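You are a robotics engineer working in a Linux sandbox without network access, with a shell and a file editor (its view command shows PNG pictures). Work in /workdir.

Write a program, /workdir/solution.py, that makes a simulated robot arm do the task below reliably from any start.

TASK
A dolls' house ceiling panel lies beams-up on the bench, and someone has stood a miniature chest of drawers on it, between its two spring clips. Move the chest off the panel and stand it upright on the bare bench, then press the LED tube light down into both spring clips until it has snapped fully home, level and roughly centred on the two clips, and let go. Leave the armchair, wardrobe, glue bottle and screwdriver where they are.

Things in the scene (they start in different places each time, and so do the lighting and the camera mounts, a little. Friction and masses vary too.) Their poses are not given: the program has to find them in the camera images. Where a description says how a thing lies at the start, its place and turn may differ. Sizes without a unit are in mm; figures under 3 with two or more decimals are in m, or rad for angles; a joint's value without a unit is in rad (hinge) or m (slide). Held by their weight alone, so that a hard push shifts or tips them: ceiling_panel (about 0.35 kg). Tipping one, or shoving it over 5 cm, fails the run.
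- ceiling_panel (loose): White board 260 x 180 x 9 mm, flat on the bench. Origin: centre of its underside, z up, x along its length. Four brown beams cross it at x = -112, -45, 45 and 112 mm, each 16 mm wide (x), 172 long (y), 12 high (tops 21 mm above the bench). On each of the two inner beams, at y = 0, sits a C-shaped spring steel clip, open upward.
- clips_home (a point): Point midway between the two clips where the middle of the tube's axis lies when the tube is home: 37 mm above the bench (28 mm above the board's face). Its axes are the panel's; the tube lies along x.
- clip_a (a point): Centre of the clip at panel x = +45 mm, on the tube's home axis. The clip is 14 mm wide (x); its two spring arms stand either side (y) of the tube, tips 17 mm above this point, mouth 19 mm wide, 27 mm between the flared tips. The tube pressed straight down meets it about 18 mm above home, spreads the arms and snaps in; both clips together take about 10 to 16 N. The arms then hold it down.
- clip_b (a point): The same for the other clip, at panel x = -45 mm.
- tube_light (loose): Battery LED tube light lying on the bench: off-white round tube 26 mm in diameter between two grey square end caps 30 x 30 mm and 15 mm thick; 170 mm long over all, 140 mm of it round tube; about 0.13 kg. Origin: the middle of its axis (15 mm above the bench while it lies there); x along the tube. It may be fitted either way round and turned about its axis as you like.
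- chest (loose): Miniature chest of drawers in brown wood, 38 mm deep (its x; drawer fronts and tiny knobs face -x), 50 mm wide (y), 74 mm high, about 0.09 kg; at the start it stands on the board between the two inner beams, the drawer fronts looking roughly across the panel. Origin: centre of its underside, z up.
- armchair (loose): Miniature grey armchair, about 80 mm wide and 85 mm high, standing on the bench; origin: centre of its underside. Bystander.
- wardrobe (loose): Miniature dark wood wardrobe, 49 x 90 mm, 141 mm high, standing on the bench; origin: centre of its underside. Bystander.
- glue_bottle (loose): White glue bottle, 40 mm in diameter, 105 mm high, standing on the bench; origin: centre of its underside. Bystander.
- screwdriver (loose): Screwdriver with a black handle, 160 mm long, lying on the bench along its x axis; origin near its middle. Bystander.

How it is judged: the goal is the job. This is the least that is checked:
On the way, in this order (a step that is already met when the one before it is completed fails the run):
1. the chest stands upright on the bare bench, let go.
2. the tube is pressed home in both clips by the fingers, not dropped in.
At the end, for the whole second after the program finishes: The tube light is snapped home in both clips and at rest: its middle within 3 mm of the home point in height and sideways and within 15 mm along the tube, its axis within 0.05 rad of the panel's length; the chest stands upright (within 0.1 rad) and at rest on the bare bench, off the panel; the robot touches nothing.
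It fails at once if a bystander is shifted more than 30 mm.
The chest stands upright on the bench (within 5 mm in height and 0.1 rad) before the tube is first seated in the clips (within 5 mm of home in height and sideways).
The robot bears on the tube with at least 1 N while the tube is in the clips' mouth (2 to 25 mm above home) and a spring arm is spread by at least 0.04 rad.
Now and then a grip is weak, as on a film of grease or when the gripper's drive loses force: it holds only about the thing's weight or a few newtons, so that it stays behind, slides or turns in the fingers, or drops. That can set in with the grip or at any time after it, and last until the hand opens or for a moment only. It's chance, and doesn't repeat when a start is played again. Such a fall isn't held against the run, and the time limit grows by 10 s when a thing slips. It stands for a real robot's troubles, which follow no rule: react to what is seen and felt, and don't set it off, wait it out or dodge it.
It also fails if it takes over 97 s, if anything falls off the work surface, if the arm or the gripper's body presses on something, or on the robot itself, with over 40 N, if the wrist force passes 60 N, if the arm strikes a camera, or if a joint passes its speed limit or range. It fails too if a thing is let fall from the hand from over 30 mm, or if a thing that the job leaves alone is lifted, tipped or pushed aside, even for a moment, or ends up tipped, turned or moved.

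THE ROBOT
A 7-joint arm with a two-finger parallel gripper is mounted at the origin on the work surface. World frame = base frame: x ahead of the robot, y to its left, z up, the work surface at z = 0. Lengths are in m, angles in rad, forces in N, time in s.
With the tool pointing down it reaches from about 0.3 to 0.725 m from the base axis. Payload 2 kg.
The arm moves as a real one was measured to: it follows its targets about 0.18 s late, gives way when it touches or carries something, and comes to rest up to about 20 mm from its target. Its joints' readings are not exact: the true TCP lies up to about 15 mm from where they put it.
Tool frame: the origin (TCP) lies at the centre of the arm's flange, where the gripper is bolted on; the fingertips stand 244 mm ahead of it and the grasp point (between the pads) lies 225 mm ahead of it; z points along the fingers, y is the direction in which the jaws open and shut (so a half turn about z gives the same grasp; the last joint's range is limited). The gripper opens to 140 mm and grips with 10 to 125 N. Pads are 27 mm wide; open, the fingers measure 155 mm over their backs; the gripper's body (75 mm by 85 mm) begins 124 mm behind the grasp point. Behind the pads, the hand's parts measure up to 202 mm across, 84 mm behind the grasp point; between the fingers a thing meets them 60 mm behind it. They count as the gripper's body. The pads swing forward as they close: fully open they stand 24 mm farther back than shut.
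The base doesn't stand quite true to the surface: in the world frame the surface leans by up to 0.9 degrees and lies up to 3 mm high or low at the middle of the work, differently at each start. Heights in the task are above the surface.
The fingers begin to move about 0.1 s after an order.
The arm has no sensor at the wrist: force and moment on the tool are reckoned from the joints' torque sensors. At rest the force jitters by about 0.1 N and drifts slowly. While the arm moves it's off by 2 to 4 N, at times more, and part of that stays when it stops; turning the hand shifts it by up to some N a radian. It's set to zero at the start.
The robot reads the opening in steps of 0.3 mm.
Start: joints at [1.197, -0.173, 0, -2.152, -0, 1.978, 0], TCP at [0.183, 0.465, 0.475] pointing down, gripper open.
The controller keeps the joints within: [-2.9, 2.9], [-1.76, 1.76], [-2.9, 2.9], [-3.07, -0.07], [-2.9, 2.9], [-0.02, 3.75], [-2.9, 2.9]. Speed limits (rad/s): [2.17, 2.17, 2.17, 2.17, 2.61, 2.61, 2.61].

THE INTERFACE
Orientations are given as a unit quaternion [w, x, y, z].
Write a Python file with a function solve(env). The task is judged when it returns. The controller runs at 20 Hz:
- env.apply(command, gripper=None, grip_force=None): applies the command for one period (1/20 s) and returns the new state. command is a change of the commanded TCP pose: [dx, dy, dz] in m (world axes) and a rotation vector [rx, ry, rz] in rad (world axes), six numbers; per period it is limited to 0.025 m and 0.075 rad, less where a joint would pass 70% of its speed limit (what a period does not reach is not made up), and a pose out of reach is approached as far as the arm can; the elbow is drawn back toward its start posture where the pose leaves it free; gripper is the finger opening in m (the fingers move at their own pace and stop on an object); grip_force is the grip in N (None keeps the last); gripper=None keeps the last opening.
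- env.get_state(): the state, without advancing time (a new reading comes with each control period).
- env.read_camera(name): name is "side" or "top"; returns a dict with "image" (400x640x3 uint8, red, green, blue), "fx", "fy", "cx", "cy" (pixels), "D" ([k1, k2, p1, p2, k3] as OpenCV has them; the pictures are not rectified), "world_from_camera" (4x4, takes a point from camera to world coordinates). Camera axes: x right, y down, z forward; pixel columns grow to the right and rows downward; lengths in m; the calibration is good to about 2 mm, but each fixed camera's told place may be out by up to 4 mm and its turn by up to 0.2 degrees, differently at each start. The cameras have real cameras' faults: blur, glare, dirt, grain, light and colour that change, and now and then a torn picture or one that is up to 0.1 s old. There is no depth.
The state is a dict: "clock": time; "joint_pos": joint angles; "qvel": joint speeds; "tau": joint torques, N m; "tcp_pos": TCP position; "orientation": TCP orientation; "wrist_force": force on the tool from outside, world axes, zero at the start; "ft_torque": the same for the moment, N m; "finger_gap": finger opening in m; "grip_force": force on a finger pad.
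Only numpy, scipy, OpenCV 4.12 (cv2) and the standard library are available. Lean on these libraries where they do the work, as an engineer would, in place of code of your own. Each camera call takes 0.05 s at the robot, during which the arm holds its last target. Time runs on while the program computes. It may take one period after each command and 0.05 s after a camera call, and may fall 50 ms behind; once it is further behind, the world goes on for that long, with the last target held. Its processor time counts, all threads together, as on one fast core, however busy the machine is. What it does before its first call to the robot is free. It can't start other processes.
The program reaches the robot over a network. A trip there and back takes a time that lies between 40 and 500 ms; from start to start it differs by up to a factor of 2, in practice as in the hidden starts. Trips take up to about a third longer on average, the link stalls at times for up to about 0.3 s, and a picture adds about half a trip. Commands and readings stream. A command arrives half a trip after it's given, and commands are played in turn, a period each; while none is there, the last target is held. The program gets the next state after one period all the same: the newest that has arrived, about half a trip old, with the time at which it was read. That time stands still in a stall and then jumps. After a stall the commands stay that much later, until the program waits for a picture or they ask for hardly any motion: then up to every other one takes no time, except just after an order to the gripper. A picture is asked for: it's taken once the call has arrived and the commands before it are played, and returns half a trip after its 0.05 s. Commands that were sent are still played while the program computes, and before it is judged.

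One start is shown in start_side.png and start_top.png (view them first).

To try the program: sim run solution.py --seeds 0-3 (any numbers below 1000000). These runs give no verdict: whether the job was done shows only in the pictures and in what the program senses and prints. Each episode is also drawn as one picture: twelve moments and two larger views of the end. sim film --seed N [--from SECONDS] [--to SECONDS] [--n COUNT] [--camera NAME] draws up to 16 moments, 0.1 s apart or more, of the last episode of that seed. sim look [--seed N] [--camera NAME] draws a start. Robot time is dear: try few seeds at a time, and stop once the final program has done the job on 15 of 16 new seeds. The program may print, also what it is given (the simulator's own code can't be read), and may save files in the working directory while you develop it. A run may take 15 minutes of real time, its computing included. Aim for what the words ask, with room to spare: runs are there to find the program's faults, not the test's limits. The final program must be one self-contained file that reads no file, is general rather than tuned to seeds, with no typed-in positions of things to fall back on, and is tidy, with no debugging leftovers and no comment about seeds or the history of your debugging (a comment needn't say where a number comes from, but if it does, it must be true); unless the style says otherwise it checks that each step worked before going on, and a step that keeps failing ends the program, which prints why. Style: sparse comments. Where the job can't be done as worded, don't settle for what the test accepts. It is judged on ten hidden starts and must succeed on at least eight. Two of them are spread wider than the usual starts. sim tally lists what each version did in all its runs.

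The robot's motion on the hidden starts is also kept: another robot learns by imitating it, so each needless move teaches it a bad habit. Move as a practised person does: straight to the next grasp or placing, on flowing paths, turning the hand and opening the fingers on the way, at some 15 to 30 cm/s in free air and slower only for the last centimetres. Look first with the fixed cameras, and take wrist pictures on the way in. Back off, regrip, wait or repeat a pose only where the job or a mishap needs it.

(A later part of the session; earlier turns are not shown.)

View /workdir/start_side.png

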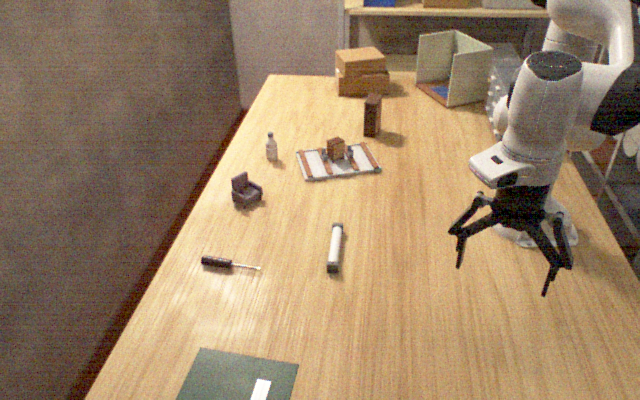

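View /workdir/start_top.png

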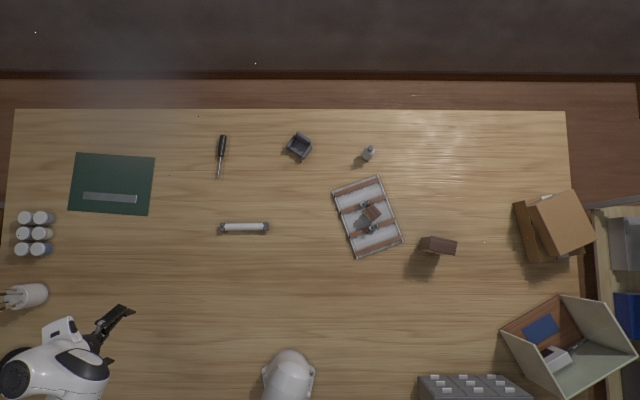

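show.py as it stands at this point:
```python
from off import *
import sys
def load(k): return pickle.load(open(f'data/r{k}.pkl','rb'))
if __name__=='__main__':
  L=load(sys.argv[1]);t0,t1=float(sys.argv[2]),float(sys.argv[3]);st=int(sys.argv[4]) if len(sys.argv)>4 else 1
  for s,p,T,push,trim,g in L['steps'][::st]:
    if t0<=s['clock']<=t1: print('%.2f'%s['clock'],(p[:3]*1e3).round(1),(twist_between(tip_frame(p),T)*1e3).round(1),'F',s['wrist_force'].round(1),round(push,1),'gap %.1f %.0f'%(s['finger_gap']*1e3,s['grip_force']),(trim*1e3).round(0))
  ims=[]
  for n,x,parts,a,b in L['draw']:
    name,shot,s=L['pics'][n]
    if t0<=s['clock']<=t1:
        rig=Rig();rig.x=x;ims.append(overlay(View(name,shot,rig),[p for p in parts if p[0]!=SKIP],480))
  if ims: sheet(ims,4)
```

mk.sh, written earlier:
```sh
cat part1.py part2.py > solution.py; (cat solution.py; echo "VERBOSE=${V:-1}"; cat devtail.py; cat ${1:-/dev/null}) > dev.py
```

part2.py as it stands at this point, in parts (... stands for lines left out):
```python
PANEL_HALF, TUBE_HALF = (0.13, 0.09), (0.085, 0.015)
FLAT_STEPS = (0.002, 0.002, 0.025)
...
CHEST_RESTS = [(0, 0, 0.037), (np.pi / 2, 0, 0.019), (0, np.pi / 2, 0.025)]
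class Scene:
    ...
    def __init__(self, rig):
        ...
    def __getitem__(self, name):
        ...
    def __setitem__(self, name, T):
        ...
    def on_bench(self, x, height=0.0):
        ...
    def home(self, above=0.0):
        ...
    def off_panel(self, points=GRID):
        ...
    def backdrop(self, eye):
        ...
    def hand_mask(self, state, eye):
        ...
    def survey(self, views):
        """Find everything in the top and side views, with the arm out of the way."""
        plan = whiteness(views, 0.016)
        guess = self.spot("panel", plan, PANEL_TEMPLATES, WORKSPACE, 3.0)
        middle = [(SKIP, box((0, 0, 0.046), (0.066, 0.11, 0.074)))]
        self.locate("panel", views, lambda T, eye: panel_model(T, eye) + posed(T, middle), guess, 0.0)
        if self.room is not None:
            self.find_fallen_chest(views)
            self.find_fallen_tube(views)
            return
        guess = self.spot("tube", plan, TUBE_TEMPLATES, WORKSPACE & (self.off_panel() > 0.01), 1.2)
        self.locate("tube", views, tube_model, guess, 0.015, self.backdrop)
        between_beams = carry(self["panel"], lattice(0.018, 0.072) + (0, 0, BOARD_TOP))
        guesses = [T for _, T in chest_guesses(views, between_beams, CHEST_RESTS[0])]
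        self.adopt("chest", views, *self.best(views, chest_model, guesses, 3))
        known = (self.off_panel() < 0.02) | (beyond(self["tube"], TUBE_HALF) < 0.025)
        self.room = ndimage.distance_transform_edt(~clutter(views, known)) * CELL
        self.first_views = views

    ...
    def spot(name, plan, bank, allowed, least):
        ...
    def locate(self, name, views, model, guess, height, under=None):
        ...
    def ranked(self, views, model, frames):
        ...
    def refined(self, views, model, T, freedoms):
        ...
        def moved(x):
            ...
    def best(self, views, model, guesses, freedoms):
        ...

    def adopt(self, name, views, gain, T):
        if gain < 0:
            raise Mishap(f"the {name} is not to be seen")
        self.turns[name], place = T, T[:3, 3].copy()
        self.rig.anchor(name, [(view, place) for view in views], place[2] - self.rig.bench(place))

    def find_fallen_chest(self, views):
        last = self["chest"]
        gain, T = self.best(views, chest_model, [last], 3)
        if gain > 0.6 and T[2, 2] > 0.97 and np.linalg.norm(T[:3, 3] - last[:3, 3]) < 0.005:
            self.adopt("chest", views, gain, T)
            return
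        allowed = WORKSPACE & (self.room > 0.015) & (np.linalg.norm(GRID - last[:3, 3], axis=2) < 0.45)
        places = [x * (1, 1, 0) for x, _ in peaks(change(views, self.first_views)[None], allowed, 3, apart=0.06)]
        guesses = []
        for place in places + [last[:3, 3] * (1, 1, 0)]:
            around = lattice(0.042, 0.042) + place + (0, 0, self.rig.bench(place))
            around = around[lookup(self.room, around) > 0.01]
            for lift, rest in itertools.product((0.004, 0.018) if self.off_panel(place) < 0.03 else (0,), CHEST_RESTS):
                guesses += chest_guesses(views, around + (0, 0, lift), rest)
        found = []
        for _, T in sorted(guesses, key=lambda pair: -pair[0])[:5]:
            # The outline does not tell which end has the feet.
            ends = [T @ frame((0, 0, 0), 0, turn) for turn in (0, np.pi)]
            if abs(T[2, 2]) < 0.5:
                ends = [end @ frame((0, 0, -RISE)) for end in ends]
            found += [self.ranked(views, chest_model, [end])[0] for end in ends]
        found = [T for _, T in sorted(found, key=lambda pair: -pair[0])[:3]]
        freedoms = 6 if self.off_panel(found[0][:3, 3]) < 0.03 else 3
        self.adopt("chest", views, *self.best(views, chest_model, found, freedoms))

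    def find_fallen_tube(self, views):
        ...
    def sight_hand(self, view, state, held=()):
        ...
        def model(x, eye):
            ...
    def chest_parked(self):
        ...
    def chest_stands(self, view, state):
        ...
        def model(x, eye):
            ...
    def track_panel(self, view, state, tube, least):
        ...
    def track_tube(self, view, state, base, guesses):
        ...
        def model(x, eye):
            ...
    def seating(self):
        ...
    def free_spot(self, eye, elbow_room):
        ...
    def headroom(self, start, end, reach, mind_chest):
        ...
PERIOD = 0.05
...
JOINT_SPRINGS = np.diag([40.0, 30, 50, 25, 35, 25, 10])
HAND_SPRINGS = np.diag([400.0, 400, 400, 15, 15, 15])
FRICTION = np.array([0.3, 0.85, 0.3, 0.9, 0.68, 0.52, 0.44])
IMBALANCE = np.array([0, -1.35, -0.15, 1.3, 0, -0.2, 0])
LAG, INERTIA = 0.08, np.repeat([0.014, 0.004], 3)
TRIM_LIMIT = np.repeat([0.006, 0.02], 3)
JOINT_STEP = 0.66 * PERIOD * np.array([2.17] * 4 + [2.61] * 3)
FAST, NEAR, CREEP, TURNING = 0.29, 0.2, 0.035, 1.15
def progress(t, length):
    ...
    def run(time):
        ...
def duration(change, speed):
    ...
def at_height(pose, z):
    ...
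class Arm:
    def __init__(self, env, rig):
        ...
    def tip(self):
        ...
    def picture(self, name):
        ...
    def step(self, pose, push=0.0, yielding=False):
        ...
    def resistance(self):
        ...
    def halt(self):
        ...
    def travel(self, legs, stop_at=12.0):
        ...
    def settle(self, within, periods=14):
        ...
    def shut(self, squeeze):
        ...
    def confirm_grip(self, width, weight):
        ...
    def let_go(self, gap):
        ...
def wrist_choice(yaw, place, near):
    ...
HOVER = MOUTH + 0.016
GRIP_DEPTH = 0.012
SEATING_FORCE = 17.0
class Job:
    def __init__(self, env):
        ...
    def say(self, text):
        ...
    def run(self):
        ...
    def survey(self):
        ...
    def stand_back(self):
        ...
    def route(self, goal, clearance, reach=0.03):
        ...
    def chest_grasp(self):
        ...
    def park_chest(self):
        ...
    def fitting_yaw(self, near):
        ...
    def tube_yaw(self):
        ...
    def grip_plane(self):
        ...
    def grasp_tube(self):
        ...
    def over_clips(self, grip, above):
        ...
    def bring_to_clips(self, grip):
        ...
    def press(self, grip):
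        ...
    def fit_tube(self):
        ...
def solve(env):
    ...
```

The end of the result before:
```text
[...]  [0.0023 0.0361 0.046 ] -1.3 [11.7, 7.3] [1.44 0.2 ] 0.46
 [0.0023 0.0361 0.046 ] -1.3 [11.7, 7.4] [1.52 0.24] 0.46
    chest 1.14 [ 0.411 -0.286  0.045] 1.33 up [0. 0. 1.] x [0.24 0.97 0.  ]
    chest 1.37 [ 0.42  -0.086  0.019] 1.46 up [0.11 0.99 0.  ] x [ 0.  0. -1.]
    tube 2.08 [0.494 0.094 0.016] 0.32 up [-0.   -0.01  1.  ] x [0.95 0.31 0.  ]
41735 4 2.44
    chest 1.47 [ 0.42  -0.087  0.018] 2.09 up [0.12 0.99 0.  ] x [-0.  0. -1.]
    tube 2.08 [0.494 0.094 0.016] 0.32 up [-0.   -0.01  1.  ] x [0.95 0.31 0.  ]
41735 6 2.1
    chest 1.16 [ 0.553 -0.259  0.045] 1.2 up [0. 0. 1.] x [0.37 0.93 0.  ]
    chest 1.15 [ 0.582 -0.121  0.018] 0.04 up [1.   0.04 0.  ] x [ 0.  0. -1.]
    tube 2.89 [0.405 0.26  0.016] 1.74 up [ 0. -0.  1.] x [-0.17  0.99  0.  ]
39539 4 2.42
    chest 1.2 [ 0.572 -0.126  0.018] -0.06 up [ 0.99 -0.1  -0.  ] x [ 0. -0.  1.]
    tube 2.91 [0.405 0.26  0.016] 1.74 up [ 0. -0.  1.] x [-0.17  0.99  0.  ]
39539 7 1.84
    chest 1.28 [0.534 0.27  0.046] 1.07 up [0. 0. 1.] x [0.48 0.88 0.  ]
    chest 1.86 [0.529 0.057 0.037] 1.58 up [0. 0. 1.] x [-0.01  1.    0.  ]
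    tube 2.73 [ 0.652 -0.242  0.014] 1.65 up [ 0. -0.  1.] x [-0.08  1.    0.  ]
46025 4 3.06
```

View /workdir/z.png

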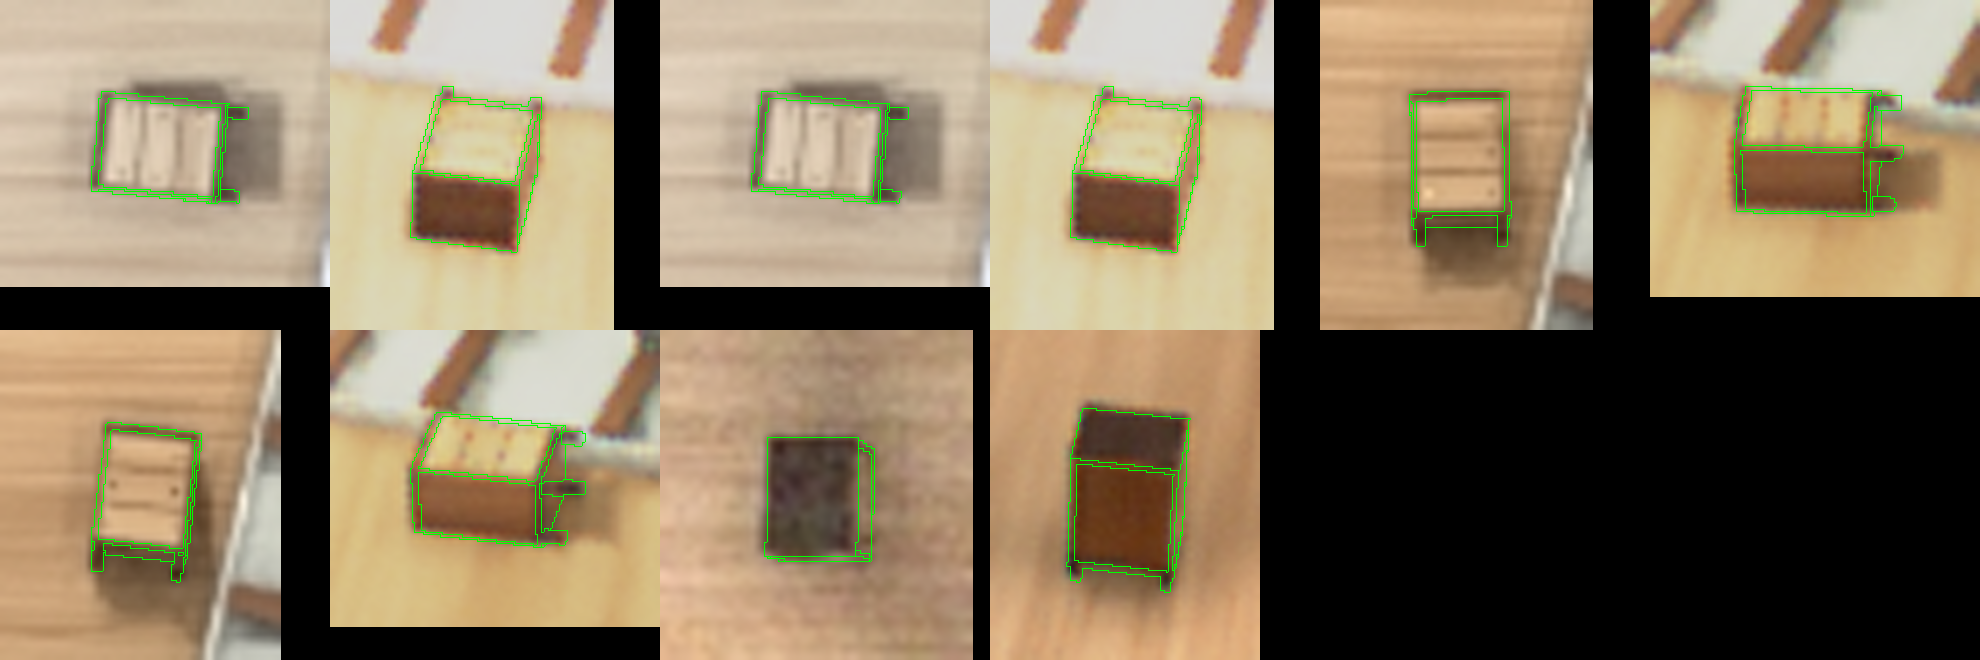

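```bash
cd /workdir; python3 - <<'E'
s=open('part2.py').read()
def rep(a,b):
    global s
    assert a in s,a
    s=s.replace(a,b)
rep('''            self.find_fallen_chest(views)
            self.find_fallen_tube(views)
''','''            if not self.unmoved("chest", views, chest_model):
                self.find_fallen_chest(views)
            if not self.unmoved("tube", views, tube_model):
                self.find_fallen_tube(views)
''')
rep('''    def find_fallen_chest(self, views):
        last = self["chest"]
        gain, T = self.best(views, chest_model, [last], 3)
        if gain > 0.6 and T[2, 2] > 0.97 and np.linalg.norm(T[:3, 3] - last[:3, 3]) < 0.005:
            self.adopt("chest", views, gain, T)
            return
''','''    def unmoved(self, name, views, model):
        gain, T = self.best(views, model, [self[name]], 3)
        if gain < 0.9 or np.linalg.norm(T[:3, 3] - self.rig[name]) > 0.008:
            return False
        self.adopt(name, views, gain, T)
        return True

    def find_fallen_chest(self, views):
        last = self["chest"]
''')
rep("if gain < 0:","if gain < 0.1:");rep("np.hypot(*wrist[:2]) < 0.7:","np.hypot(*wrist[:2]) < 0.67:")
open('part2.py','w').write(s)
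E
sh mk.sh h.py; sim run dev.py --seeds 5-5 > o1 & sim run dev.py --seeds 7-8 > o2; wait; cat o1 o2| grep -v "let_go\|sight_hand\|gain"
```

```text
seed 5: ran (33.32 s, 5.33 s of it while the program computed)
  peaks (forces smoothed over 0.04 s; joint_speed as a share of its limit): {'wrist_N': 22.42, 'joint_speed': 0.65}
  printed:
    HARNESS drop [ 0.4145 -0.2463  0.1164]
    7.0 s: the thing slipped out of the fingers
    18.2 s: the chest had fallen; checking how it stands now
    31.9 s: the chest stands on the bench and the tube is home
    log 41735
    0.47 survey from 0.47 cpu 0.48 [('panel', array([ 0.4137, -0.2623, -0.0014]), 2.98, array([0., 0., 1.])), ('tube', array([0.4935, 0.0939, 0.0157]), 0.32, array([0., 0., 1.])), ('chest', array([ 0.4106, -0.2859,  0.0446]), 1.33, array([0., 0., 1.]))]
    4.67 travel from 0.47 cpu 0.14 (False, array([-1.2,  5.7, 11.5,  5.8, -5.2, -0.4]))
    4.88 settle from 4.67 cpu 0.01 (None, array([-2.6,  2.6,  2.4,  0.4,  7.4, -0.9]))
    5.34 confirm_grip from 5.14 cpu 0.01 (0.036549, 30.742735862731934)
    5.49 free_spot from 5.49 cpu 0.01 [ 0.41 -0.09  0.  ]
    8.6 travel from 7.4 cpu 0.05 (False, array([10.4, -3.4,  7.2, -2.6,  3.3,  5.8]))
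    8.7 settle from 8.6 cpu 0.0 (None, array([ 6.4, -1.5,  6.6, -1.3, -5.1,  5.4]))
    9.02 survey from 9.02 cpu 2.86 [('panel', array([ 0.4138, -0.2627, -0.0013]), 2.99, array([-0., -0.,  1.])), ('tube', array([0.4942, 0.0943, 0.0157]), 0.32, array([0., 0., 1.])), ('chest', array([ 0.4209, -0.0967,  0.0187]), 0.93, array([-1., -0.,  0.]))]
    13.86 travel from 9.02 cpu 0.08 (False, array([-6.2,  1.2,  8.5,  9.2,  4.8, -6. ]))
    14.01 settle from 13.86 cpu 0.01 (None, array([-2.7,  1. ,  3.7,  4.9,  7.3, -6. ]))
    14.43 confirm_grip from 14.22 cpu 0.01 (0.048825, 32.59709715843201)
    14.59 free_spot from 14.59 cpu 0.01 [ 0.41  -0.085  0.   ]
    17.88 travel from 14.59 cpu 0.14 (True, array([ 0.3,  2.5,  0. , 11.8,  0.8, -1.3]))
    20.04 travel from 18.29 cpu 0.06 (False, array([11. , -4.5,  1.3, 35.6, -4.6,  9.8]))
    20.09 settle from 20.04 cpu 0.0 (None, array([ 6.8, -5.6,  1.6, 18.5, -3. ,  7.3]))
    20.52 survey from 20.52 cpu 2.29 [('panel', array([ 0.4134, -0.2601, -0.0017]), 2.98, array([-0.  , -0.01,  1.  ])), ('tube', array([0.4935, 0.0979, 0.0167]), 0.32, array([0.  , 0.01, 1.  ])), ('chest', array([ 0.4159, -0.0752,  0.0369]), 1.38, array([0., 0., 1.]))]
    24.57 travel from 20.52 cpu 0.1 (False, array([-3.3, -0.3,  6.3,  2. ,  7.8, -0.9]))
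    24.82 settle from 24.57 cpu 0.01 (None, array([-1.7, -0.2,  3.2, -0.5,  5. ,  0.5]))
    25.22 confirm_grip from 24.87 cpu 0.01 (0.022041, 60.320012010633945)
    25.22 grasp_tube from 20.52 cpu 0.12 [0.0009 0.0098 0.    ]
    27.77 travel from 25.22 cpu 0.1 (False, array([-0.9,  5.2,  4.2,  2.5,  2.4, -0.5]))
    28.02 settle from 27.77 cpu 0.01 (None, array([-1.6,  1.7,  1.4,  2.5,  4.8, -3. ]))
    28.33 track_panel from 28.33 cpu 0.03 [-0.0003  0.0001  0.0048]
    28.33 track_tube from 28.33 cpu 0.07 [-0.0009  0.0086 -0.0023]
    30.6 press from 28.33 cpu 0.09 None
    31.02 track_panel from 31.02 cpu 0.05 [-0.0011  0.0048  0.0063]
    31.02 track_tube from 31.02 cpu 0.09 [ 0.0007 -0.0036 -0.0055]
    31.94 travel from 31.02 cpu 0.03 (False, array([ 4.9,  0.5, -5.9,  5.6, -7.5,  1.2]))
seed 5 drawn, picture: /workdir/pics/film_22_5.png
1 run
seed 7: ran (43.05 s, 6.36 s of it while the program computed)
  peaks (forces smoothed over 0.04 s; joint_speed as a share of its limit): {'wrist_N': 23.08, 'joint_speed': 0.62}
  printed:
    HARNESS drop [ 0.554  -0.2469  0.1162]
    6.8 s: the thing slipped out of the fingers
    17.8 s: the chest had fallen; checking how it stands now
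    27.2 s: the chest had fallen; checking how it stands now
    41.7 s: the chest stands on the bench and the tube is home
    log 39539
    0.28 survey from 0.28 cpu 0.46 [('panel', array([ 0.5506, -0.2614, -0.0014]), 2.94, array([0., 0., 1.])), ('tube', array([0.406 , 0.2598, 0.0161]), 1.74, array([0., 0., 1.])), ('chest', array([ 0.553 , -0.2586,  0.0446]), 1.2, array([0., 0., 1.]))]
    4.58 travel from 0.28 cpu 0.14 (False, array([-2.7,  4.3, 16.3, -1.1, -0.4,  0.7]))
    4.74 settle from 4.58 cpu 0.01 (None, array([-4.1,  2.6, -0.5, -1.4,  9.6, -0.7]))
    5.25 confirm_grip from 5.06 cpu 0.01 (0.036828, 29.975322782993317)
    5.43 free_spot from 5.43 cpu 0.01 [ 0.52  -0.085  0.   ]
    8.88 travel from 7.17 cpu 0.06 (False, array([ 6.7, -0.9,  5.9,  1.7,  2.5,  2.1]))
    8.88 settle from 8.88 cpu 0.0 (None, array([ 6.7, -0.9,  5.9,  1.7,  2.5,  2.1]))
    9.22 survey from 9.22 cpu 2.57 [('panel', array([ 0.5508, -0.2604, -0.0012]), 2.94, array([ 0., -0.,  1.])), ('tube', array([0.4064, 0.2614, 0.0165]), 1.74, array([0., 0., 1.])), ('chest', array([ 0.5847, -0.1287,  0.0184]), -0.1, array([-1.,  0.,  0.]))]
    13.77 travel from 9.22 cpu 0.09 (False, array([-6. ,  1.3, 10.6, -4.4,  4.9, -5. ]))
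    13.97 settle from 13.77 cpu 0.01 (None, array([-3.1,  1. ,  1.6, -3.5,  6.6, -4.3]))
    14.43 confirm_grip from 14.23 cpu 0.01 (0.048825, 31.420746445655823)
    14.62 free_spot from 14.62 cpu 0.01 [ 0.32 -0.19  0.  ]
    17.52 travel from 14.62 cpu 0.11 (True, array([ 0.2,  2.5,  0. ,  6. , -1.1, -1.4]))
    19.27 travel from 17.88 cpu 0.05 (False, array([ 6.7, -6.7,  0.8, -0.3, 13.4,  4.2]))
    19.27 settle from 19.27 cpu 0.0 (None, array([ 6.7, -6.7,  0.8, -0.3, 13.4,  4.2]))
    19.64 survey from 19.64 cpu 1.8 [('panel', array([ 0.5506, -0.2598, -0.0009]), 2.94, array([ 0., -0.,  1.])), ('tube', array([0.4063, 0.2621, 0.0171]), 1.74, array([0.01, 0.  , 1.  ])), ('chest', array([ 0.3239, -0.1865,  0.0188]), 1.1, array([-1.,  0.,  0.]))]
    22.93 travel from 19.64 cpu 0.07 (False, array([-7.6,  1.1,  9.5,  9. ,  2.8, -3.8]))
    23.18 settle from 22.93 cpu 0.01 (None, array([-1.1,  1.8,  4. ,  8.1,  5. , -4.1]))
    23.61 confirm_grip from 23.41 cpu 0.01 (0.048825, 32.962161898612976)
    23.78 free_spot from 23.78 cpu 0.01 [ 0.32 -0.19  0.  ]
    26.98 travel from 23.78 cpu 0.14 (True, array([-0.4,  1.7,  0. ,  5.2, -1.2, -0.6]))
    29.03 travel from 27.28 cpu 0.07 (False, array([  5.4,  -3.6,  -0. ,  28.9, -19.9,  11.2]))
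    29.03 settle from 29.03 cpu 0.0 (None, array([  5.4,  -3.6,  -0. ,  28.9, -19.9,  11.2]))
    29.44 survey from 29.44 cpu 2.35 [('panel', array([ 0.5503, -0.2598, -0.0014]), 2.94, array([ 0.  , -0.01,  1.  ])), ('tube', array([0.4051, 0.2629, 0.0174]), 1.74, array([0.01, 0.  , 1.  ])), ('chest', array([ 0.3255, -0.1848,  0.0365]), 1.04, array([0., 0., 1.]))]
    33.85 travel from 29.44 cpu 0.14 (False, array([-3.3, -1.7,  6. ,  0.1, 11.5, -1.9]))
    34.14 settle from 33.85 cpu 0.01 (None, array([-2.6, -0.3,  2.8, -0.2,  8. ,  0.3]))
    34.55 confirm_grip from 34.19 cpu 0.01 (0.02232, 59.94624998420477)
    34.55 grasp_tube from 29.44 cpu 0.17 [0.0007 0.01   0.    ]
    37.59 travel from 34.55 cpu 0.15 (False, array([-1.8,  3.9,  4.4, -1.3, -1.5,  7.6]))
    37.83 settle from 37.59 cpu 0.01 (None, array([-1. ,  1.6, -0.5,  1.2,  1.1,  4.2]))
    38.17 track_panel from 38.17 cpu 0.01 [-0.     -0.0002 -0.0022]
    38.17 track_tube from 38.17 cpu 0.06 [ 0.0007  0.0111 -0.0004]
    40.37 press from 38.17 cpu 0.1 None
    40.78 track_panel from 40.78 cpu 0.05 [0.0001 0.0027 0.0068]
    40.78 track_tube from 40.78 cpu 0.07 [-0.0023 -0.0008  0.0032]
    41.66 travel from 40.78 cpu 0.04 (False, array([ 2.9, -0.3, -5.4, -0.4, -2.4,  1.2]))
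seed 8: ran (26.7 s, 2.98 s of it while the program computed)
  peaks (forces smoothed over 0.04 s; joint_speed as a share of its limit): {'wrist_N': 23.13, 'joint_speed': 0.56}
  printed:
    HARNESS drop [0.4832 0.2812 0.1141]
    5.6 s: the thing slipped out of the fingers
    25.3 s: the chest stands on the bench and the tube is home
    log 44644
    0.33 survey from 0.33 cpu 0.4 [('panel', array([ 0.4934,  0.2404, -0.0007]), 0.22, array([0., 0., 1.])), ('tube', array([ 0.4411, -0.1147,  0.0159]), 1.28, array([0., 0., 1.])), ('chest', array([0.478 , 0.2821, 0.0453]), 0.3, array([0., 0., 1.]))]
    3.3 travel from 0.33 cpu 0.1 (False, array([ 0.9, -2.2, 15.7, -8.9,  0. , -3.6]))
    3.44 settle from 3.3 cpu 0.01 (None, array([  0.5,  -1.7,   4.6, -10.7,   1.3,  -2.9]))
    4.08 confirm_grip from 3.88 cpu 0.01 (0.049104, 30.833534002304077)
    4.24 free_spot from 4.24 cpu 0.01 [0.54 0.08 0.  ]
    7.75 travel from 5.99 cpu 0.08 (False, array([7. , 2.6, 3.6, 5.6, 6.1, 7.6]))
    7.75 settle from 7.75 cpu 0.0 (None, array([7. , 2.6, 3.6, 5.6, 6.1, 7.6]))
    8.08 survey from 8.08 cpu 2.93 [('panel', array([ 0.4934,  0.2422, -0.0015]), 0.22, array([-0., -0.,  1.])), ('tube', array([ 0.4402, -0.1116,  0.0147]), 1.28, array([-0., -0.,  1.])), ('chest', array([0.5093, 0.2121, 0.044 ]), 0.53, array([-0.02, -0.01,  1.  ]))]
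    12.53 travel from 8.08 cpu 0.08 (False, array([-4.3, -1.9, 27.2,  4.9, -0.7,  0.1]))
    12.73 settle from 12.53 cpu 0.01 (None, array([-4.5, -0.3,  0.6,  1.1, 10.9,  0. ]))
    13.32 confirm_grip from 13.12 cpu 0.01 (0.048825, 31.05673849582672)
    13.5 free_spot from 13.5 cpu 0.01 [0.54 0.08 0.  ]
    15.51 travel from 13.5 cpu 0.09 (True, array([-0.3,  0.5,  0. , -2.5,  1.9, -1.7]))
    18.0 travel from 15.81 cpu 0.08 (False, array([-3.5,  1.6, 12. ,  3. ,  8. , -1.9]))
    18.46 settle from 18.0 cpu 0.02 (None, array([-2.1,  1.1,  2.7,  0.4,  6.3,  0.2]))
    18.78 chest_stands from 18.78 cpu 0.02 (np.True_, array([ 0.001 ,  0.0044, -0.0996]))
    18.98 confirm_grip from 18.78 cpu 0.01 (0.02232, 59.96715132147074)
    18.98 grasp_tube from 15.81 cpu 0.15 [-0.0005  0.0121  0.    ]
    21.48 travel from 18.98 cpu 0.09 (False, array([-1.9, -2.4,  4.2,  0.4,  0.7,  3.2]))
    21.68 settle from 21.48 cpu 0.01 (None, array([-1.6, -1.2, -0.7, -0.5,  4.3,  3.4]))
    22.02 track_panel from 22.02 cpu 0.02 [0.0001 0.0001 0.0017]
    22.02 track_tube from 22.02 cpu 0.09 [-0.0037  0.0128  0.0038]
    24.03 press from 22.02 cpu 0.09 None
    24.46 track_panel from 24.46 cpu 0.03 [-0.0006 -0.0003  0.0047]
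    24.46 track_tube from 24.46 cpu 0.05 [0.0019 0.0008 0.0133]
    25.31 travel from 24.46 cpu 0.03 (False, array([ 3.5,  2.2, -7.1,  2.4, -1.5, -2.2]))
seed 7 drawn, picture: /workdir/pics/film_24_7.png
seed 8 drawn, picture: /workdir/pics/film_24_8.png
2 run
Traceback (most recent call last):
  File "<stdin>", line 29, in <module>
  File "<stdin>", line 4, in rep
AssertionError: np.hypot(*wrist[:2]) < 0.7:
```

View /workdir/pics/film_24_7.png

```bash
cd /workdir; cat > je.py <<'E'
from show import *
L=load(39539)
for s,p,T,push,trim,g in L['steps']:
    if 3.9<s['clock']<5.4 or 33.2<s['clock']<34.6 or 38.1<s['clock']<40.4:
        F=joint_frames(s['joint_pos']);J=jacobian(F,T[:3,3]);e=twist_between(T,tip_frame(p))
        print('%.2f'%s['clock'],(-e*1e3).round(1),(np.linalg.pinv(J)@e*1e3).round(0),(s['qvel']*1e3).round(0),s['wrist_force'].round(1))
E
python3 je.py
```

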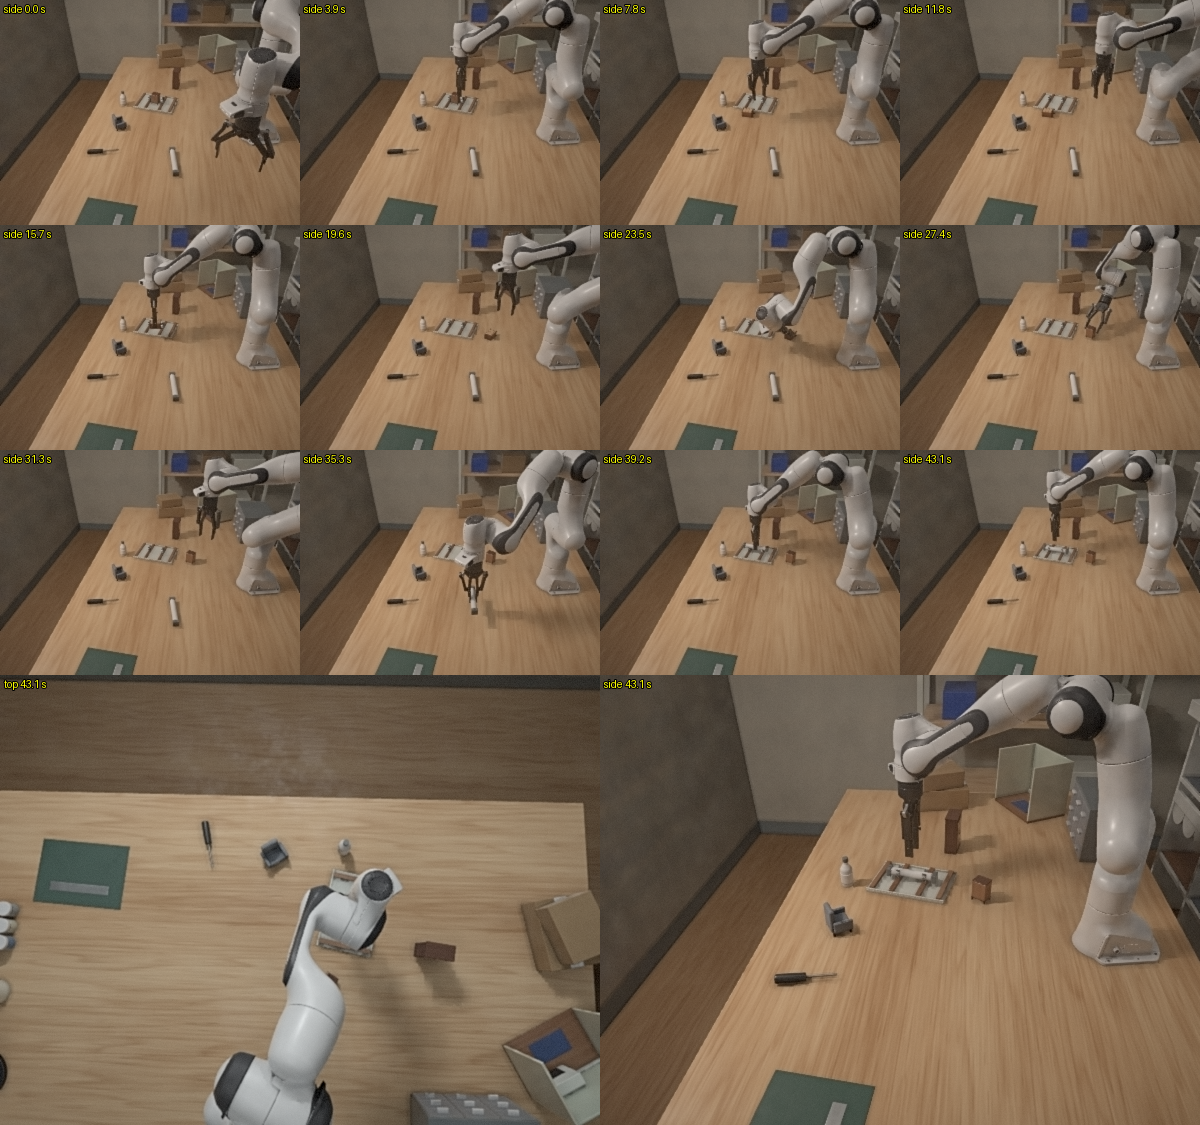

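```text
3.94 [-32.8  62.4  13.6  12.9 -18.4 120.6] [-55. 200. -41. 185. 103. -27. -32.] [-426.  732.    5.  679.  435.    4. -109.] [-0.5 -2.   0.5]
3.98 [-29.8  57.1  13.   10.7 -20.4 110.2] [-55. 188. -32. 178.  97. -33. -27.] [-411.  721.    2.  677.  402.   -2.  -81.] [-0.1 -1.  -0.3]
4.03 [-25.2  48.2  13.1   6.8 -22.4  93.2] [-51. 169. -22. 162.  87. -37. -23.] [-384.  687.    4.  648.  338.    1.  -39.] [ 0.7 -1.6 -0.6]
4.08 [-21.2  38.7  14.9   2.4 -21.8  75.5] [-47. 150. -13. 139.  79. -32. -21.] [-367.  630.   35.  621.  245. -123.    3.] [-0.2 -3.3  1. ]
4.12 [-19.3  31.6  19.2   0.1 -16.7  62.5] [-43. 138.  -6. 116.  76. -14. -22.] [-357.  570.   68.  591.  200. -209.    3.] [-0.9 -4.7 -0.6]
4.18 [-16.6  22.5  25.   -1.3  -9.   45.7] [-37. 120.   2.  80.  69.  13. -22.] [-334.  467.  113.  510.  156. -188.    2.] [-0.4 -3.2  0.3]
4.24 [-13.5  15.2  32.4  -2.1  -3.9  32.6] [-31. 107.   8.  46.  65.  41. -22.] [-304.  375.  147.  400.  128. -106.    1.] [-1.5 -3.6  0.6]
4.29 [-10.5  10.6  39.9  -2.7  -3.4  23.8] [-27. 102.  12.  21.  62.  63. -24.] [-284.  319.  180.  272.  150.   17.   -1.] [ 0.4 -3.   2.3]
4.33 [-8.7  8.6 46.2 -2.1 -3.5 18.8] [-26. 102.  14.   6.  62.  79. -27.] [-271.  292.  203.  182.  151.   89.    2.] [-1.4 -1.9  1.3]
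4.38 [-6.5  6.7 47.5 -1.  -4.6 12.3] [-23.  97.  15.  -4.  56.  84. -28.] [-250.  270.  230.   12.  155.  270.   -1.] [ 0.2 -3.3  3.2]
4.44 [-4.5  5.8 41.3  0.1 -6.2  5.7] [-20.  84.  14.  -2.  45.  70. -27.] [-240.  312.  259.  -55.  144.  355.  -21.] [ 0.4 -1.5  1.3]
4.48 [-3.6  5.5 35.4  0.3 -5.9  3.4] [-18.  73.  13.   1.  38.  59. -25.] [-233.  341.  261.  -58.  128.  376.  -33.] [-0.3 -3.3  0.1]
4.54 [-2.8  5.  24.2 -0.2 -3.6  1.6] [-15.  53.  10.   6.  28.  38. -20.] [-224.  359.  247.  -23.   92.  322.  -28.] [-0.7 -1.9  1.3]
4.58 [-2.7  4.3 16.3 -1.1 -0.4  0.7] [-13.  38.   8.   8.  22.  26. -17.] [-208.  328.  217.   -3.   44.  262.   -7.] [-0.9 -1.6 -1.3]
4.64 [-3.2  3.1  7.3 -2.8  4.6  0.1] [-10.  21.   5.   9.  16.  13. -14.] [-184.  233.  186.    1.    1.  171.    2.] [-0.7 -1.  -0.8]
4.68 [-3.7  2.7  2.8 -2.9  7.5 -0.2] [ -9.  12.   4.   9.  13.   8. -12.] [-165.  150.  165.   -1.   -2.  106.    2.] [ 0.5 -1.2 -1.9]
4.74 [-4.1  2.6 -0.5 -1.4  9.6 -0.7] [ -7.   6.   3.   8.   9.   5. -10.] [-151.   54.  147.   43.   -0.   -3.   -0.] [-1.6 -2.6 -1.2]
4.79 [-3.1  2.5 -0.6  0.2  8.3 -1. ] [-5.  3.  1.  5.  6.  5. -8.] [-153.    3.  149.   68.   -0.  -16.   -1.] [-0.9 -2.6  1. ]
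5.10 [ 1.4  3.5  0.  12.3 -1.7 -3. ] [  4.  -2.  -5.  -5. -13.   7.   5.] [-95.  -0. 100.   0.  -0.  12.   0.] [-0.9 -1.7  0.8]
5.15 [ 1.7  3.5 -0.1 13.  -2.7 -3.3] [  5.  -2.  -5.  -5. -15.   6.   6.] [-57.   3.  48.   2.  17.  14.   1.] [-1.2 -2.4  1.4]
5.21 [ 2.6  3.1  0.5 12.8 -4.8 -3.4] [  6.  -2.  -6.  -7. -16.   6.   7.] [-26.   5.  25.  24.  23.   8.   1.] [ 0.1 -2.6 -0.1]
5.25 [ 2.7  3.2  0.6 13.  -5.  -3.2] [  6.  -3.  -6.  -7. -16.   6.   7.] [ -3.   4.  12.  -1. -13.   6.   1.] [-1.5 -2.9 -0.9]
33.24 [ -7.2 -13.5  31.4  -7.6  -5.1 -12.2] [ -9. 110.  25.  11. -61.  85.  48.] [ 124.  480.  -40.   86. -333.  334.  214.] [0.9 0.3 1.2]
33.29 [ -5.4 -10.9  34.6  -7.1  -5.8  -8. ] [ -8. 109.  21.   1. -64.  92.  50.] [ 146.  458.  -85.   -7. -361.  406.  249.] [-0.7  1.5  0.9]
33.35 [-3.8 -9.3 35.6 -7.8 -6.8 -5.5] [ -7. 107.  16.  -3. -64.  93.  51.] [ 156.  475. -126.  -48. -402.  451.  294.] [-1.   0.4  2.1]
33.39 [-2.8 -8.6 38.3 -8.6 -7.4 -4.7] [ -6. 112.  13.  -7. -69.  99.  54.] [ 167.  495. -146.  -65. -429.  479.  314.] [-0.8  0.7  0.4]
33.45 [-1.7 -7.8 36.6 -9.6 -8.2 -4. ] [ -3. 106.   7.  -6. -67.  93.  52.] [ 182.  524. -175.  -59. -467.  501.  348.] [-0.9  1.1 -0.3]
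33.50 [ -1.   -7.   34.9 -10.1  -8.3  -3.6] [ -1. 101.   2.  -5. -66.  88.  49.] [ 198.  542. -199.  -47. -455.  490.  343.] [-0.6 -0.1  0.3]
33.55 [-0.7 -5.9 31.8 -9.5 -6.9 -3.2] [  1.  92.  -2.  -4. -63.  80.  46.] [ 213.  530. -220.  -34. -393.  447.  294.] [ 0.1 -0.6  0.4]
33.60 [-1.  -4.7 27.7 -8.  -4.1 -2.9] [  3.  80.  -6.  -3. -58.  71.  42.] [ 211.  489. -232.  -18. -321.  391.  234.] [-1.7  0.3  0.6]
33.65 [-1.5 -3.7 22.9 -6.2 -0.4 -2.6] [  4.  67.  -8.  -2. -53.  61.  37.] [ 207.  428. -235.   -3. -253.  326.  171.] [-1.4  0.8 -0.4]
33.69 [-1.9 -3.  19.  -4.5  2.8 -2.4] [  5.  55.  -8.  -1. -48.  53.  34.] [ 205.  363. -231.    1. -191.  278.  123.] [-0.5  0.2 -0.6]
33.74 [-2.4 -2.4 13.9 -2.7  6.2 -2.3] [  6.  41.  -8.  -1. -41.  42.  29.] [ 199.  284. -226.   -0. -132.  217.   75.] [-0.4  0.5 -1.1]
33.80 [-2.9 -2.   9.  -1.   9.4 -2.1] [  6.  27.  -7.  -0. -33.  32.  25.] [ 189.  191. -212.   -1.  -62.  150.   24.] [-0.8 -1.2  0.2]
33.85 [-3.3 -1.7  6.   0.1 11.5 -1.9] [  6.  19.  -6.  -0. -29.  26.  23.] [ 186.  118. -191.    1.   -8.   98.   -0.] [-0.3  0.1  0.3]
33.90 [-3.6 -1.5  4.3  0.8 12.7 -2. ] [  6.  14.  -5.  -0. -27.  22.  21.] [ 185.   57. -183.    1.    0.   53.    0.] [-1.  -0.7 -0.3]
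33.95 [-3.6 -1.3  3.5  0.8 12.7 -1.6] [  5.  12.  -5.  -0. -25.  20.  19.] [ 187.   21. -179.    3.   -2.   32.    3.] [-0.1  0.   0.1]
33.99 [-3.4 -1.1  3.3  0.7 12.  -1.1] [  5.  11.  -5.  -0. -23.  19.  18.] [ 190.    3. -178.   -0.   -1.   34.   -1.] [-0.2  0.9 -0.1]
34.04 [-3.1 -0.8  3.1  0.5 10.5 -0.5] [  4.  10.  -4.  -1. -20.  18.  16.] [ 192.    2. -176.    3.  -14.   33.   12.] [-0.6  0.1  0.7]
34.09 [-2.8 -0.5  3.   0.1  9.  -0.1] [  3.   9.  -4.  -1. -18.  16.  14.] [ 185.    1. -171.   -1.   -5.   28.   13.] [-0.7  1.2  0.5]
34.14 [-2.6 -0.3  2.8 -0.2  8.   0.3] [  2.   9.  -4.  -1. -15.  15.  12.] [ 174.   -1. -168.   -2.    2.   19.    4.] [-1.   0.7  1.2]
34.19 [-2.5 -0.3  2.7 -0.8  7.3  0.7] [  2.   8.  -4.  -1. -13.  14.  10.] [ 166.    0. -161.   -0.   -1.   15.   -1.] [-1.6  0.9  0.8]
34.25 [-2.3 -0.3  2.5 -1.3  6.4  1. ] [  1.   8.  -3.  -1. -11.  13.   8.] [ 159.    3. -157.    1.    2.   20.    0.] [-1.6  0.1  0.8]
34.28 [-2.1 -0.4  2.3 -1.5  5.8  1.1] [  1.   7.  -3.  -1. -10.  13.   8.] [ 157.    8. -157.   -2.    2.   22.   -1.] [-0.8  0.4  0.2]
34.35 [-1.7 -0.4  2.  -1.8  4.7  1.1] [ 1.  6. -2. -1. -7. 11.  6.] [ 151.   12. -152.    0.    1.   32.   -0.] [-0.8  0.2  0.3]
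34.40 [-1.6 -0.6  1.7 -2.4  4.4  1. ] [ 1.  5. -2. -1. -5. 10.  4.] [ 123.    0. -131.    3.   -1.   -3.   -1.] [-1.5  0.2 -0.3]
34.45 [-1.5 -0.9  1.6 -3.1  4.3  1. ] [ 0.  5. -1. -1. -4. 10.  3.] [ 111.    1. -112.   -2.   -1.   -3.   -1.] [-0.1  0.6 -0. ]
34.50 [-0.9 -0.9  1.9 -3.2  2.9  1. ] [ 0.  5. -1. -1. -3. 10.  3.] [109. -64. -99.  13.   7.   1.  -7.] [-4.1 -1.3  7.2]
34.55 [-0.5 -0.7  2.4 -3.6  1.5  1.5] [-0.  6. -1. -1. -1. 10.  2.] [ 126.   10. -119.    2.   -2.  -12.   -0.] [0.1 0.5 0.2]
38.32 [ 0.9  1.7  0.7  3.7 -2.8  4. ] [ 1.  2. -3.  1. -5.  0.  6.] [ 2.  0.  0.  3.  1. -1. -1.] [-0.7 -1.  -1. ]
38.37 [ 0.9  1.8  1.   3.8 -2.8  4.1] [ 1.  2. -2.  0. -5.  1.  6.] [ 1. -2.  3. -2. -2. -1. -1.] [-0.9 -1.2 -1.1]
38.42 [ 0.9  1.8  1.6  3.8 -2.8  4.1] [ 1.  3. -2. -0. -4.  2.  6.] [-1. -0. -4.  1.  1.  1.  0.] [-1.1 -1.2 -1.2]
38.47 [ 0.9  1.7  2.8  3.7 -2.8  3.7] [ 1.  5. -2. -1. -4.  5.  5.] [ -0.  -6.  -1.  -1. -14.  -1.  26.] [-0.7 -1.3 -1.2]
38.52 [ 0.8  1.6  4.4  3.  -2.2  2.8] [ 0.  7. -1. -2. -2.  8.  3.] [ -1.   6.   1.  -1. -27.   1.  40.] [-0.5 -1.6 -1.5]
38.57 [ 0.5  1.4  6.2  2.5 -1.2  1.9] [-0. 10. -1. -3. -1. 13.  1.] [ -8.  21.   7.  -1. -14.   2.  27.] [-0.7 -1.5 -1.4]
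38.61 [ 0.3  1.5  8.3  2.8 -0.4  1.2] [-1. 13. -0. -5.  0. 19.  0.] [-24.  38.  28.   1.  -0.  25.  15.] [-0.3 -0.6 -1.8]
38.67 [ 0.4  1.7  9.9  3.3 -0.1  1.1] [-1. 15. -0. -6.  0. 23. -0.] [-55.  60.  62. -12.  -0.  70.  -1.] [ 0.7 -1.7 -0.2]
38.72 [ 0.5  1.8 11.3  3.8 -0.4  1.1] [-1. 17. -0. -7. -0. 26.  0.] [-87.  76.  98. -21.  -2. 107.   2.] [-0.4 -2.6 -0.5]
38.76 [ 0.6  1.9 12.7  4.4 -0.8  1.1] [-1. 20. -0. -8. -1. 28.  0.] [-106.   88.  114.  -33.    2.  130.    1.] [-0.2 -2.4  1. ]
38.81 [ 0.8  2.1 13.   5.2 -1.4  0.9] [-0. 20. -1. -8. -2. 29.  1.] [-114.  104.  117.  -37.    1.  143.    2.] [-1.2 -2.7 -0.8]
38.87 [ 1.1  1.4 12.6  5.2 -3.  -0.2] [ 1. 19. -1. -7. -3. 26.  2.] [-102.  108.   88.  -24.   -1.  148.    1.] [-1.1 -2.4  0.3]
38.92 [ 1.2  0.6 12.2  5.1 -3.8 -1.4] [ 2. 19. -1. -7. -4. 25.  3.] [-90. 104.  73. -13.  36. 136.  25.] [-0.9 -1.2  5.2]
38.96 [ 1.6  0.2 12.9  5.1 -5.1 -2. ] [ 3. 19. -1. -8. -5. 25.  3.] [-74.  24.  76.   2.  -9.  46.   1.] [-2.5 -0.6  7.9]
39.01 [ 1.8  0.4 14.4  6.1 -5.7 -2.1] [ 3. 22. -1. -9. -6. 28.  4.] [-52.   2.  55.  -1.  -2.   4.  -1.] [-2.8 -0.8  8.1]
39.07 [ 1.8  0.5 15.5  6.9 -6.  -2.3] [ 3. 23. -1. -9. -6. 30.  4.] [-42.  -0.  37.  -1.  -1.   0.  -0.] [-2.7 -1.   8.3]
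39.12 [ 1.8  0.6 16.1  7.6 -6.2 -2.6] [  4.  24.  -1. -10.  -7.  32.   5.] [-42.  -2.  37.  -2.  -2.  -0.   0.] [-2.3 -1.3  9.3]
39.17 [ 1.8  0.6 16.3  8.2 -6.4 -2.8] [  4.  25.  -1. -10.  -8.  32.   5.] [-41.   2.  36.  -1.  -2.  -1.   1.] [-2.4 -1.5  9.9]
39.21 [ 1.8  0.6 16.3  8.6 -6.6 -3. ] [  4.  25.  -1. -10.  -9.  32.   6.] [-33.  -0.  33.  -2.   2.   4.   1.] [-2.8 -1.7 10.2]
39.27 [ 1.8  0.7 16.2  9.2 -6.8 -3.2] [  5.  25.  -2. -10.  -9.  32.   6.] [-28.   3.  25.   0.   1.  -1.  -1.] [-2.7 -1.9 10.3]
39.32 [ 1.8  0.7 16.2  9.6 -7.  -3.3] [  5.  25.  -2. -10. -10.  32.   7.] [-26.  -2.  26.   2.   1.   2.   0.] [-2.8 -1.9 10. ]
39.36 [ 1.8  0.8 16.2 10.  -7.1 -3.4] [  5.  24.  -2. -10. -10.  32.   7.] [-25.   0.  25.  -1.   3.   7.   2.] [-2.8 -1.8 10.3]
39.42 [ 1.9  0.8 16.  10.3 -7.5 -3.6] [  6.  24.  -2.  -9. -11.  32.   7.] [-31.   0.  30. -11.   0.  22.  -4.] [-2.4 -1.8 10.8]
39.47 [ 2.   0.9 15.7 10.5 -8.3 -3.7] [  6.  24.  -2.  -9. -12.  30.   8.] [-37.   5.  37. -14.   1.  38.  -1.] [-2.5 -2.3 11.8]
39.52 [ 2.2  0.9 15.3 10.7 -9.2 -3.8] [  6.  24.  -3.  -8. -13.  28.   8.] [-38.  13.  42. -14.   1.  43.   0.] [-2.6 -2.6 11.7]
39.56 [  2.4   0.9  14.8  10.8 -10.   -3.9] [  6.  23.  -3.  -7. -14.  26.   9.] [-43.  21.  44. -11.   2.  48.   1.] [-2.5 -2.  11.5]
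39.62 [  2.6   0.9  13.8  11.1 -10.9  -4.1] [  7.  21.  -3.  -7. -15.  23.  10.] [-42.  30.  42.  -7.  -3.  53.  -0.] [-2.9 -2.5 12. ]
39.67 [  2.8   0.9  12.7  11.3 -11.4  -4.2] [  7.  20.  -4.  -6. -16.  21.  10.] [-38.  44.  42.  -6.  -1.  60.   0.] [-1.1 -3.5 11.2]
39.70 [  2.9   0.9  11.7  11.4 -11.6  -4.2] [  8.  18.  -4.  -6. -16.  18.  11.] [-40.  62.  42.  -6.  -0.  68.   1.] [-1.2 -2.5 10.6]
39.77 [  2.9   1.    8.8  11.9 -11.2  -4.2] [  8.  13.  -5.  -5. -17.  13.  11.] [-37.  98.  39. -15.   0.  90.   2.] [ 0.8 -4.2  7.1]
39.81 [ 2.5  1.2  5.9 12.4 -9.9 -4.1] [  8.   8.  -5.  -4. -18.   9.  12.] [-36. 136.  41. -26.  -4. 102.  -2.] [-0.3 -3.   2.9]
39.87 [ 0.5  2.3 -0.5 15.1 -4.  -3.9] [  9.  -2.  -6.  -2. -19.   4.  12.] [-36. 199.  53. -58.   0.  79.  -1.] [-1.2 -2.3 -1.1]
39.92 [ 0.7  2.3 -1.2 14.7 -3.9 -2.8] [  9.  -3.  -6.  -2. -18.   2.  13.] [-18.   2.  19.   2. -12.   8.   1.] [-1.8 -3.  12.8]
39.97 [ 0.7  2.3 -1.2 14.8 -4.  -2.6] [  9.  -3.  -6.  -2. -18.   2.  13.] [-27.  -3.  26.   1.  -4.  -2.  -2.] [-1.5 -2.6 13.4]
40.01 [ 0.7  2.3 -1.2 15.  -4.1 -2.6] [  9.  -3.  -7.  -2. -19.   2.  14.] [-28.  -1.  29.   1.  -7.  -1.   2.] [-1.7 -2.4 13.8]
40.06 [ 0.6  2.3 -1.2 15.4 -4.2 -2.5] [  9.  -3.  -7.  -2. -19.   2.  14.] [-33.  -1.  29.  -1.  -3.   1.  -1.] [-1.7 -2.4 14.9]
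40.11 [ 0.6  2.3 -1.2 15.7 -4.2 -2.4] [  9.  -3.  -7.  -2. -19.   2.  15.] [-33.   1.  35.   0. -12.   1.   1.] [-1.4 -2.4 15.4]
40.17 [ 0.6  2.3 -1.3 16.  -4.3 -2.1] [ 10.  -3.  -7.  -2. -20.   2.  15.] [-31.  -1.  31.  -3.  -8.   1.   1.] [-1.3 -2.1 16.5]
40.21 [ 0.6  2.4 -1.3 16.2 -4.3 -1.9] [ 10.  -3.  -7.  -2. -20.   2.  16.] [-30.   1.  32.  -0.  -8.  -3.  -3.] [-1.1 -2.1 17.9]
40.26 [-0.   0.  -0.1 16.4 -4.3 -1.7] [ 13.  -3.  -6.  -5. -20.   6.  20.] [-27.  -3.  29.  -2.  -8.   0.   1.] [-0.9 -2.1 18.9]
40.30 [-0.1  0.  -0.1 16.6 -4.2 -1.5] [ 13.  -3.  -6.  -5. -21.   6.  21.] [-26.   0.  27.   1. -10.  -1.  -1.] [-1.3 -2.1 20. ]
40.37 [-0.1  0.1 -0.2 16.8 -4.2 -1.2] [ 13.  -3.  -6.  -5. -21.   6.  21.] [-27.  -4.  23.  -2. -10.   1.  -0.] [-1.4 -1.9 22.2]
```

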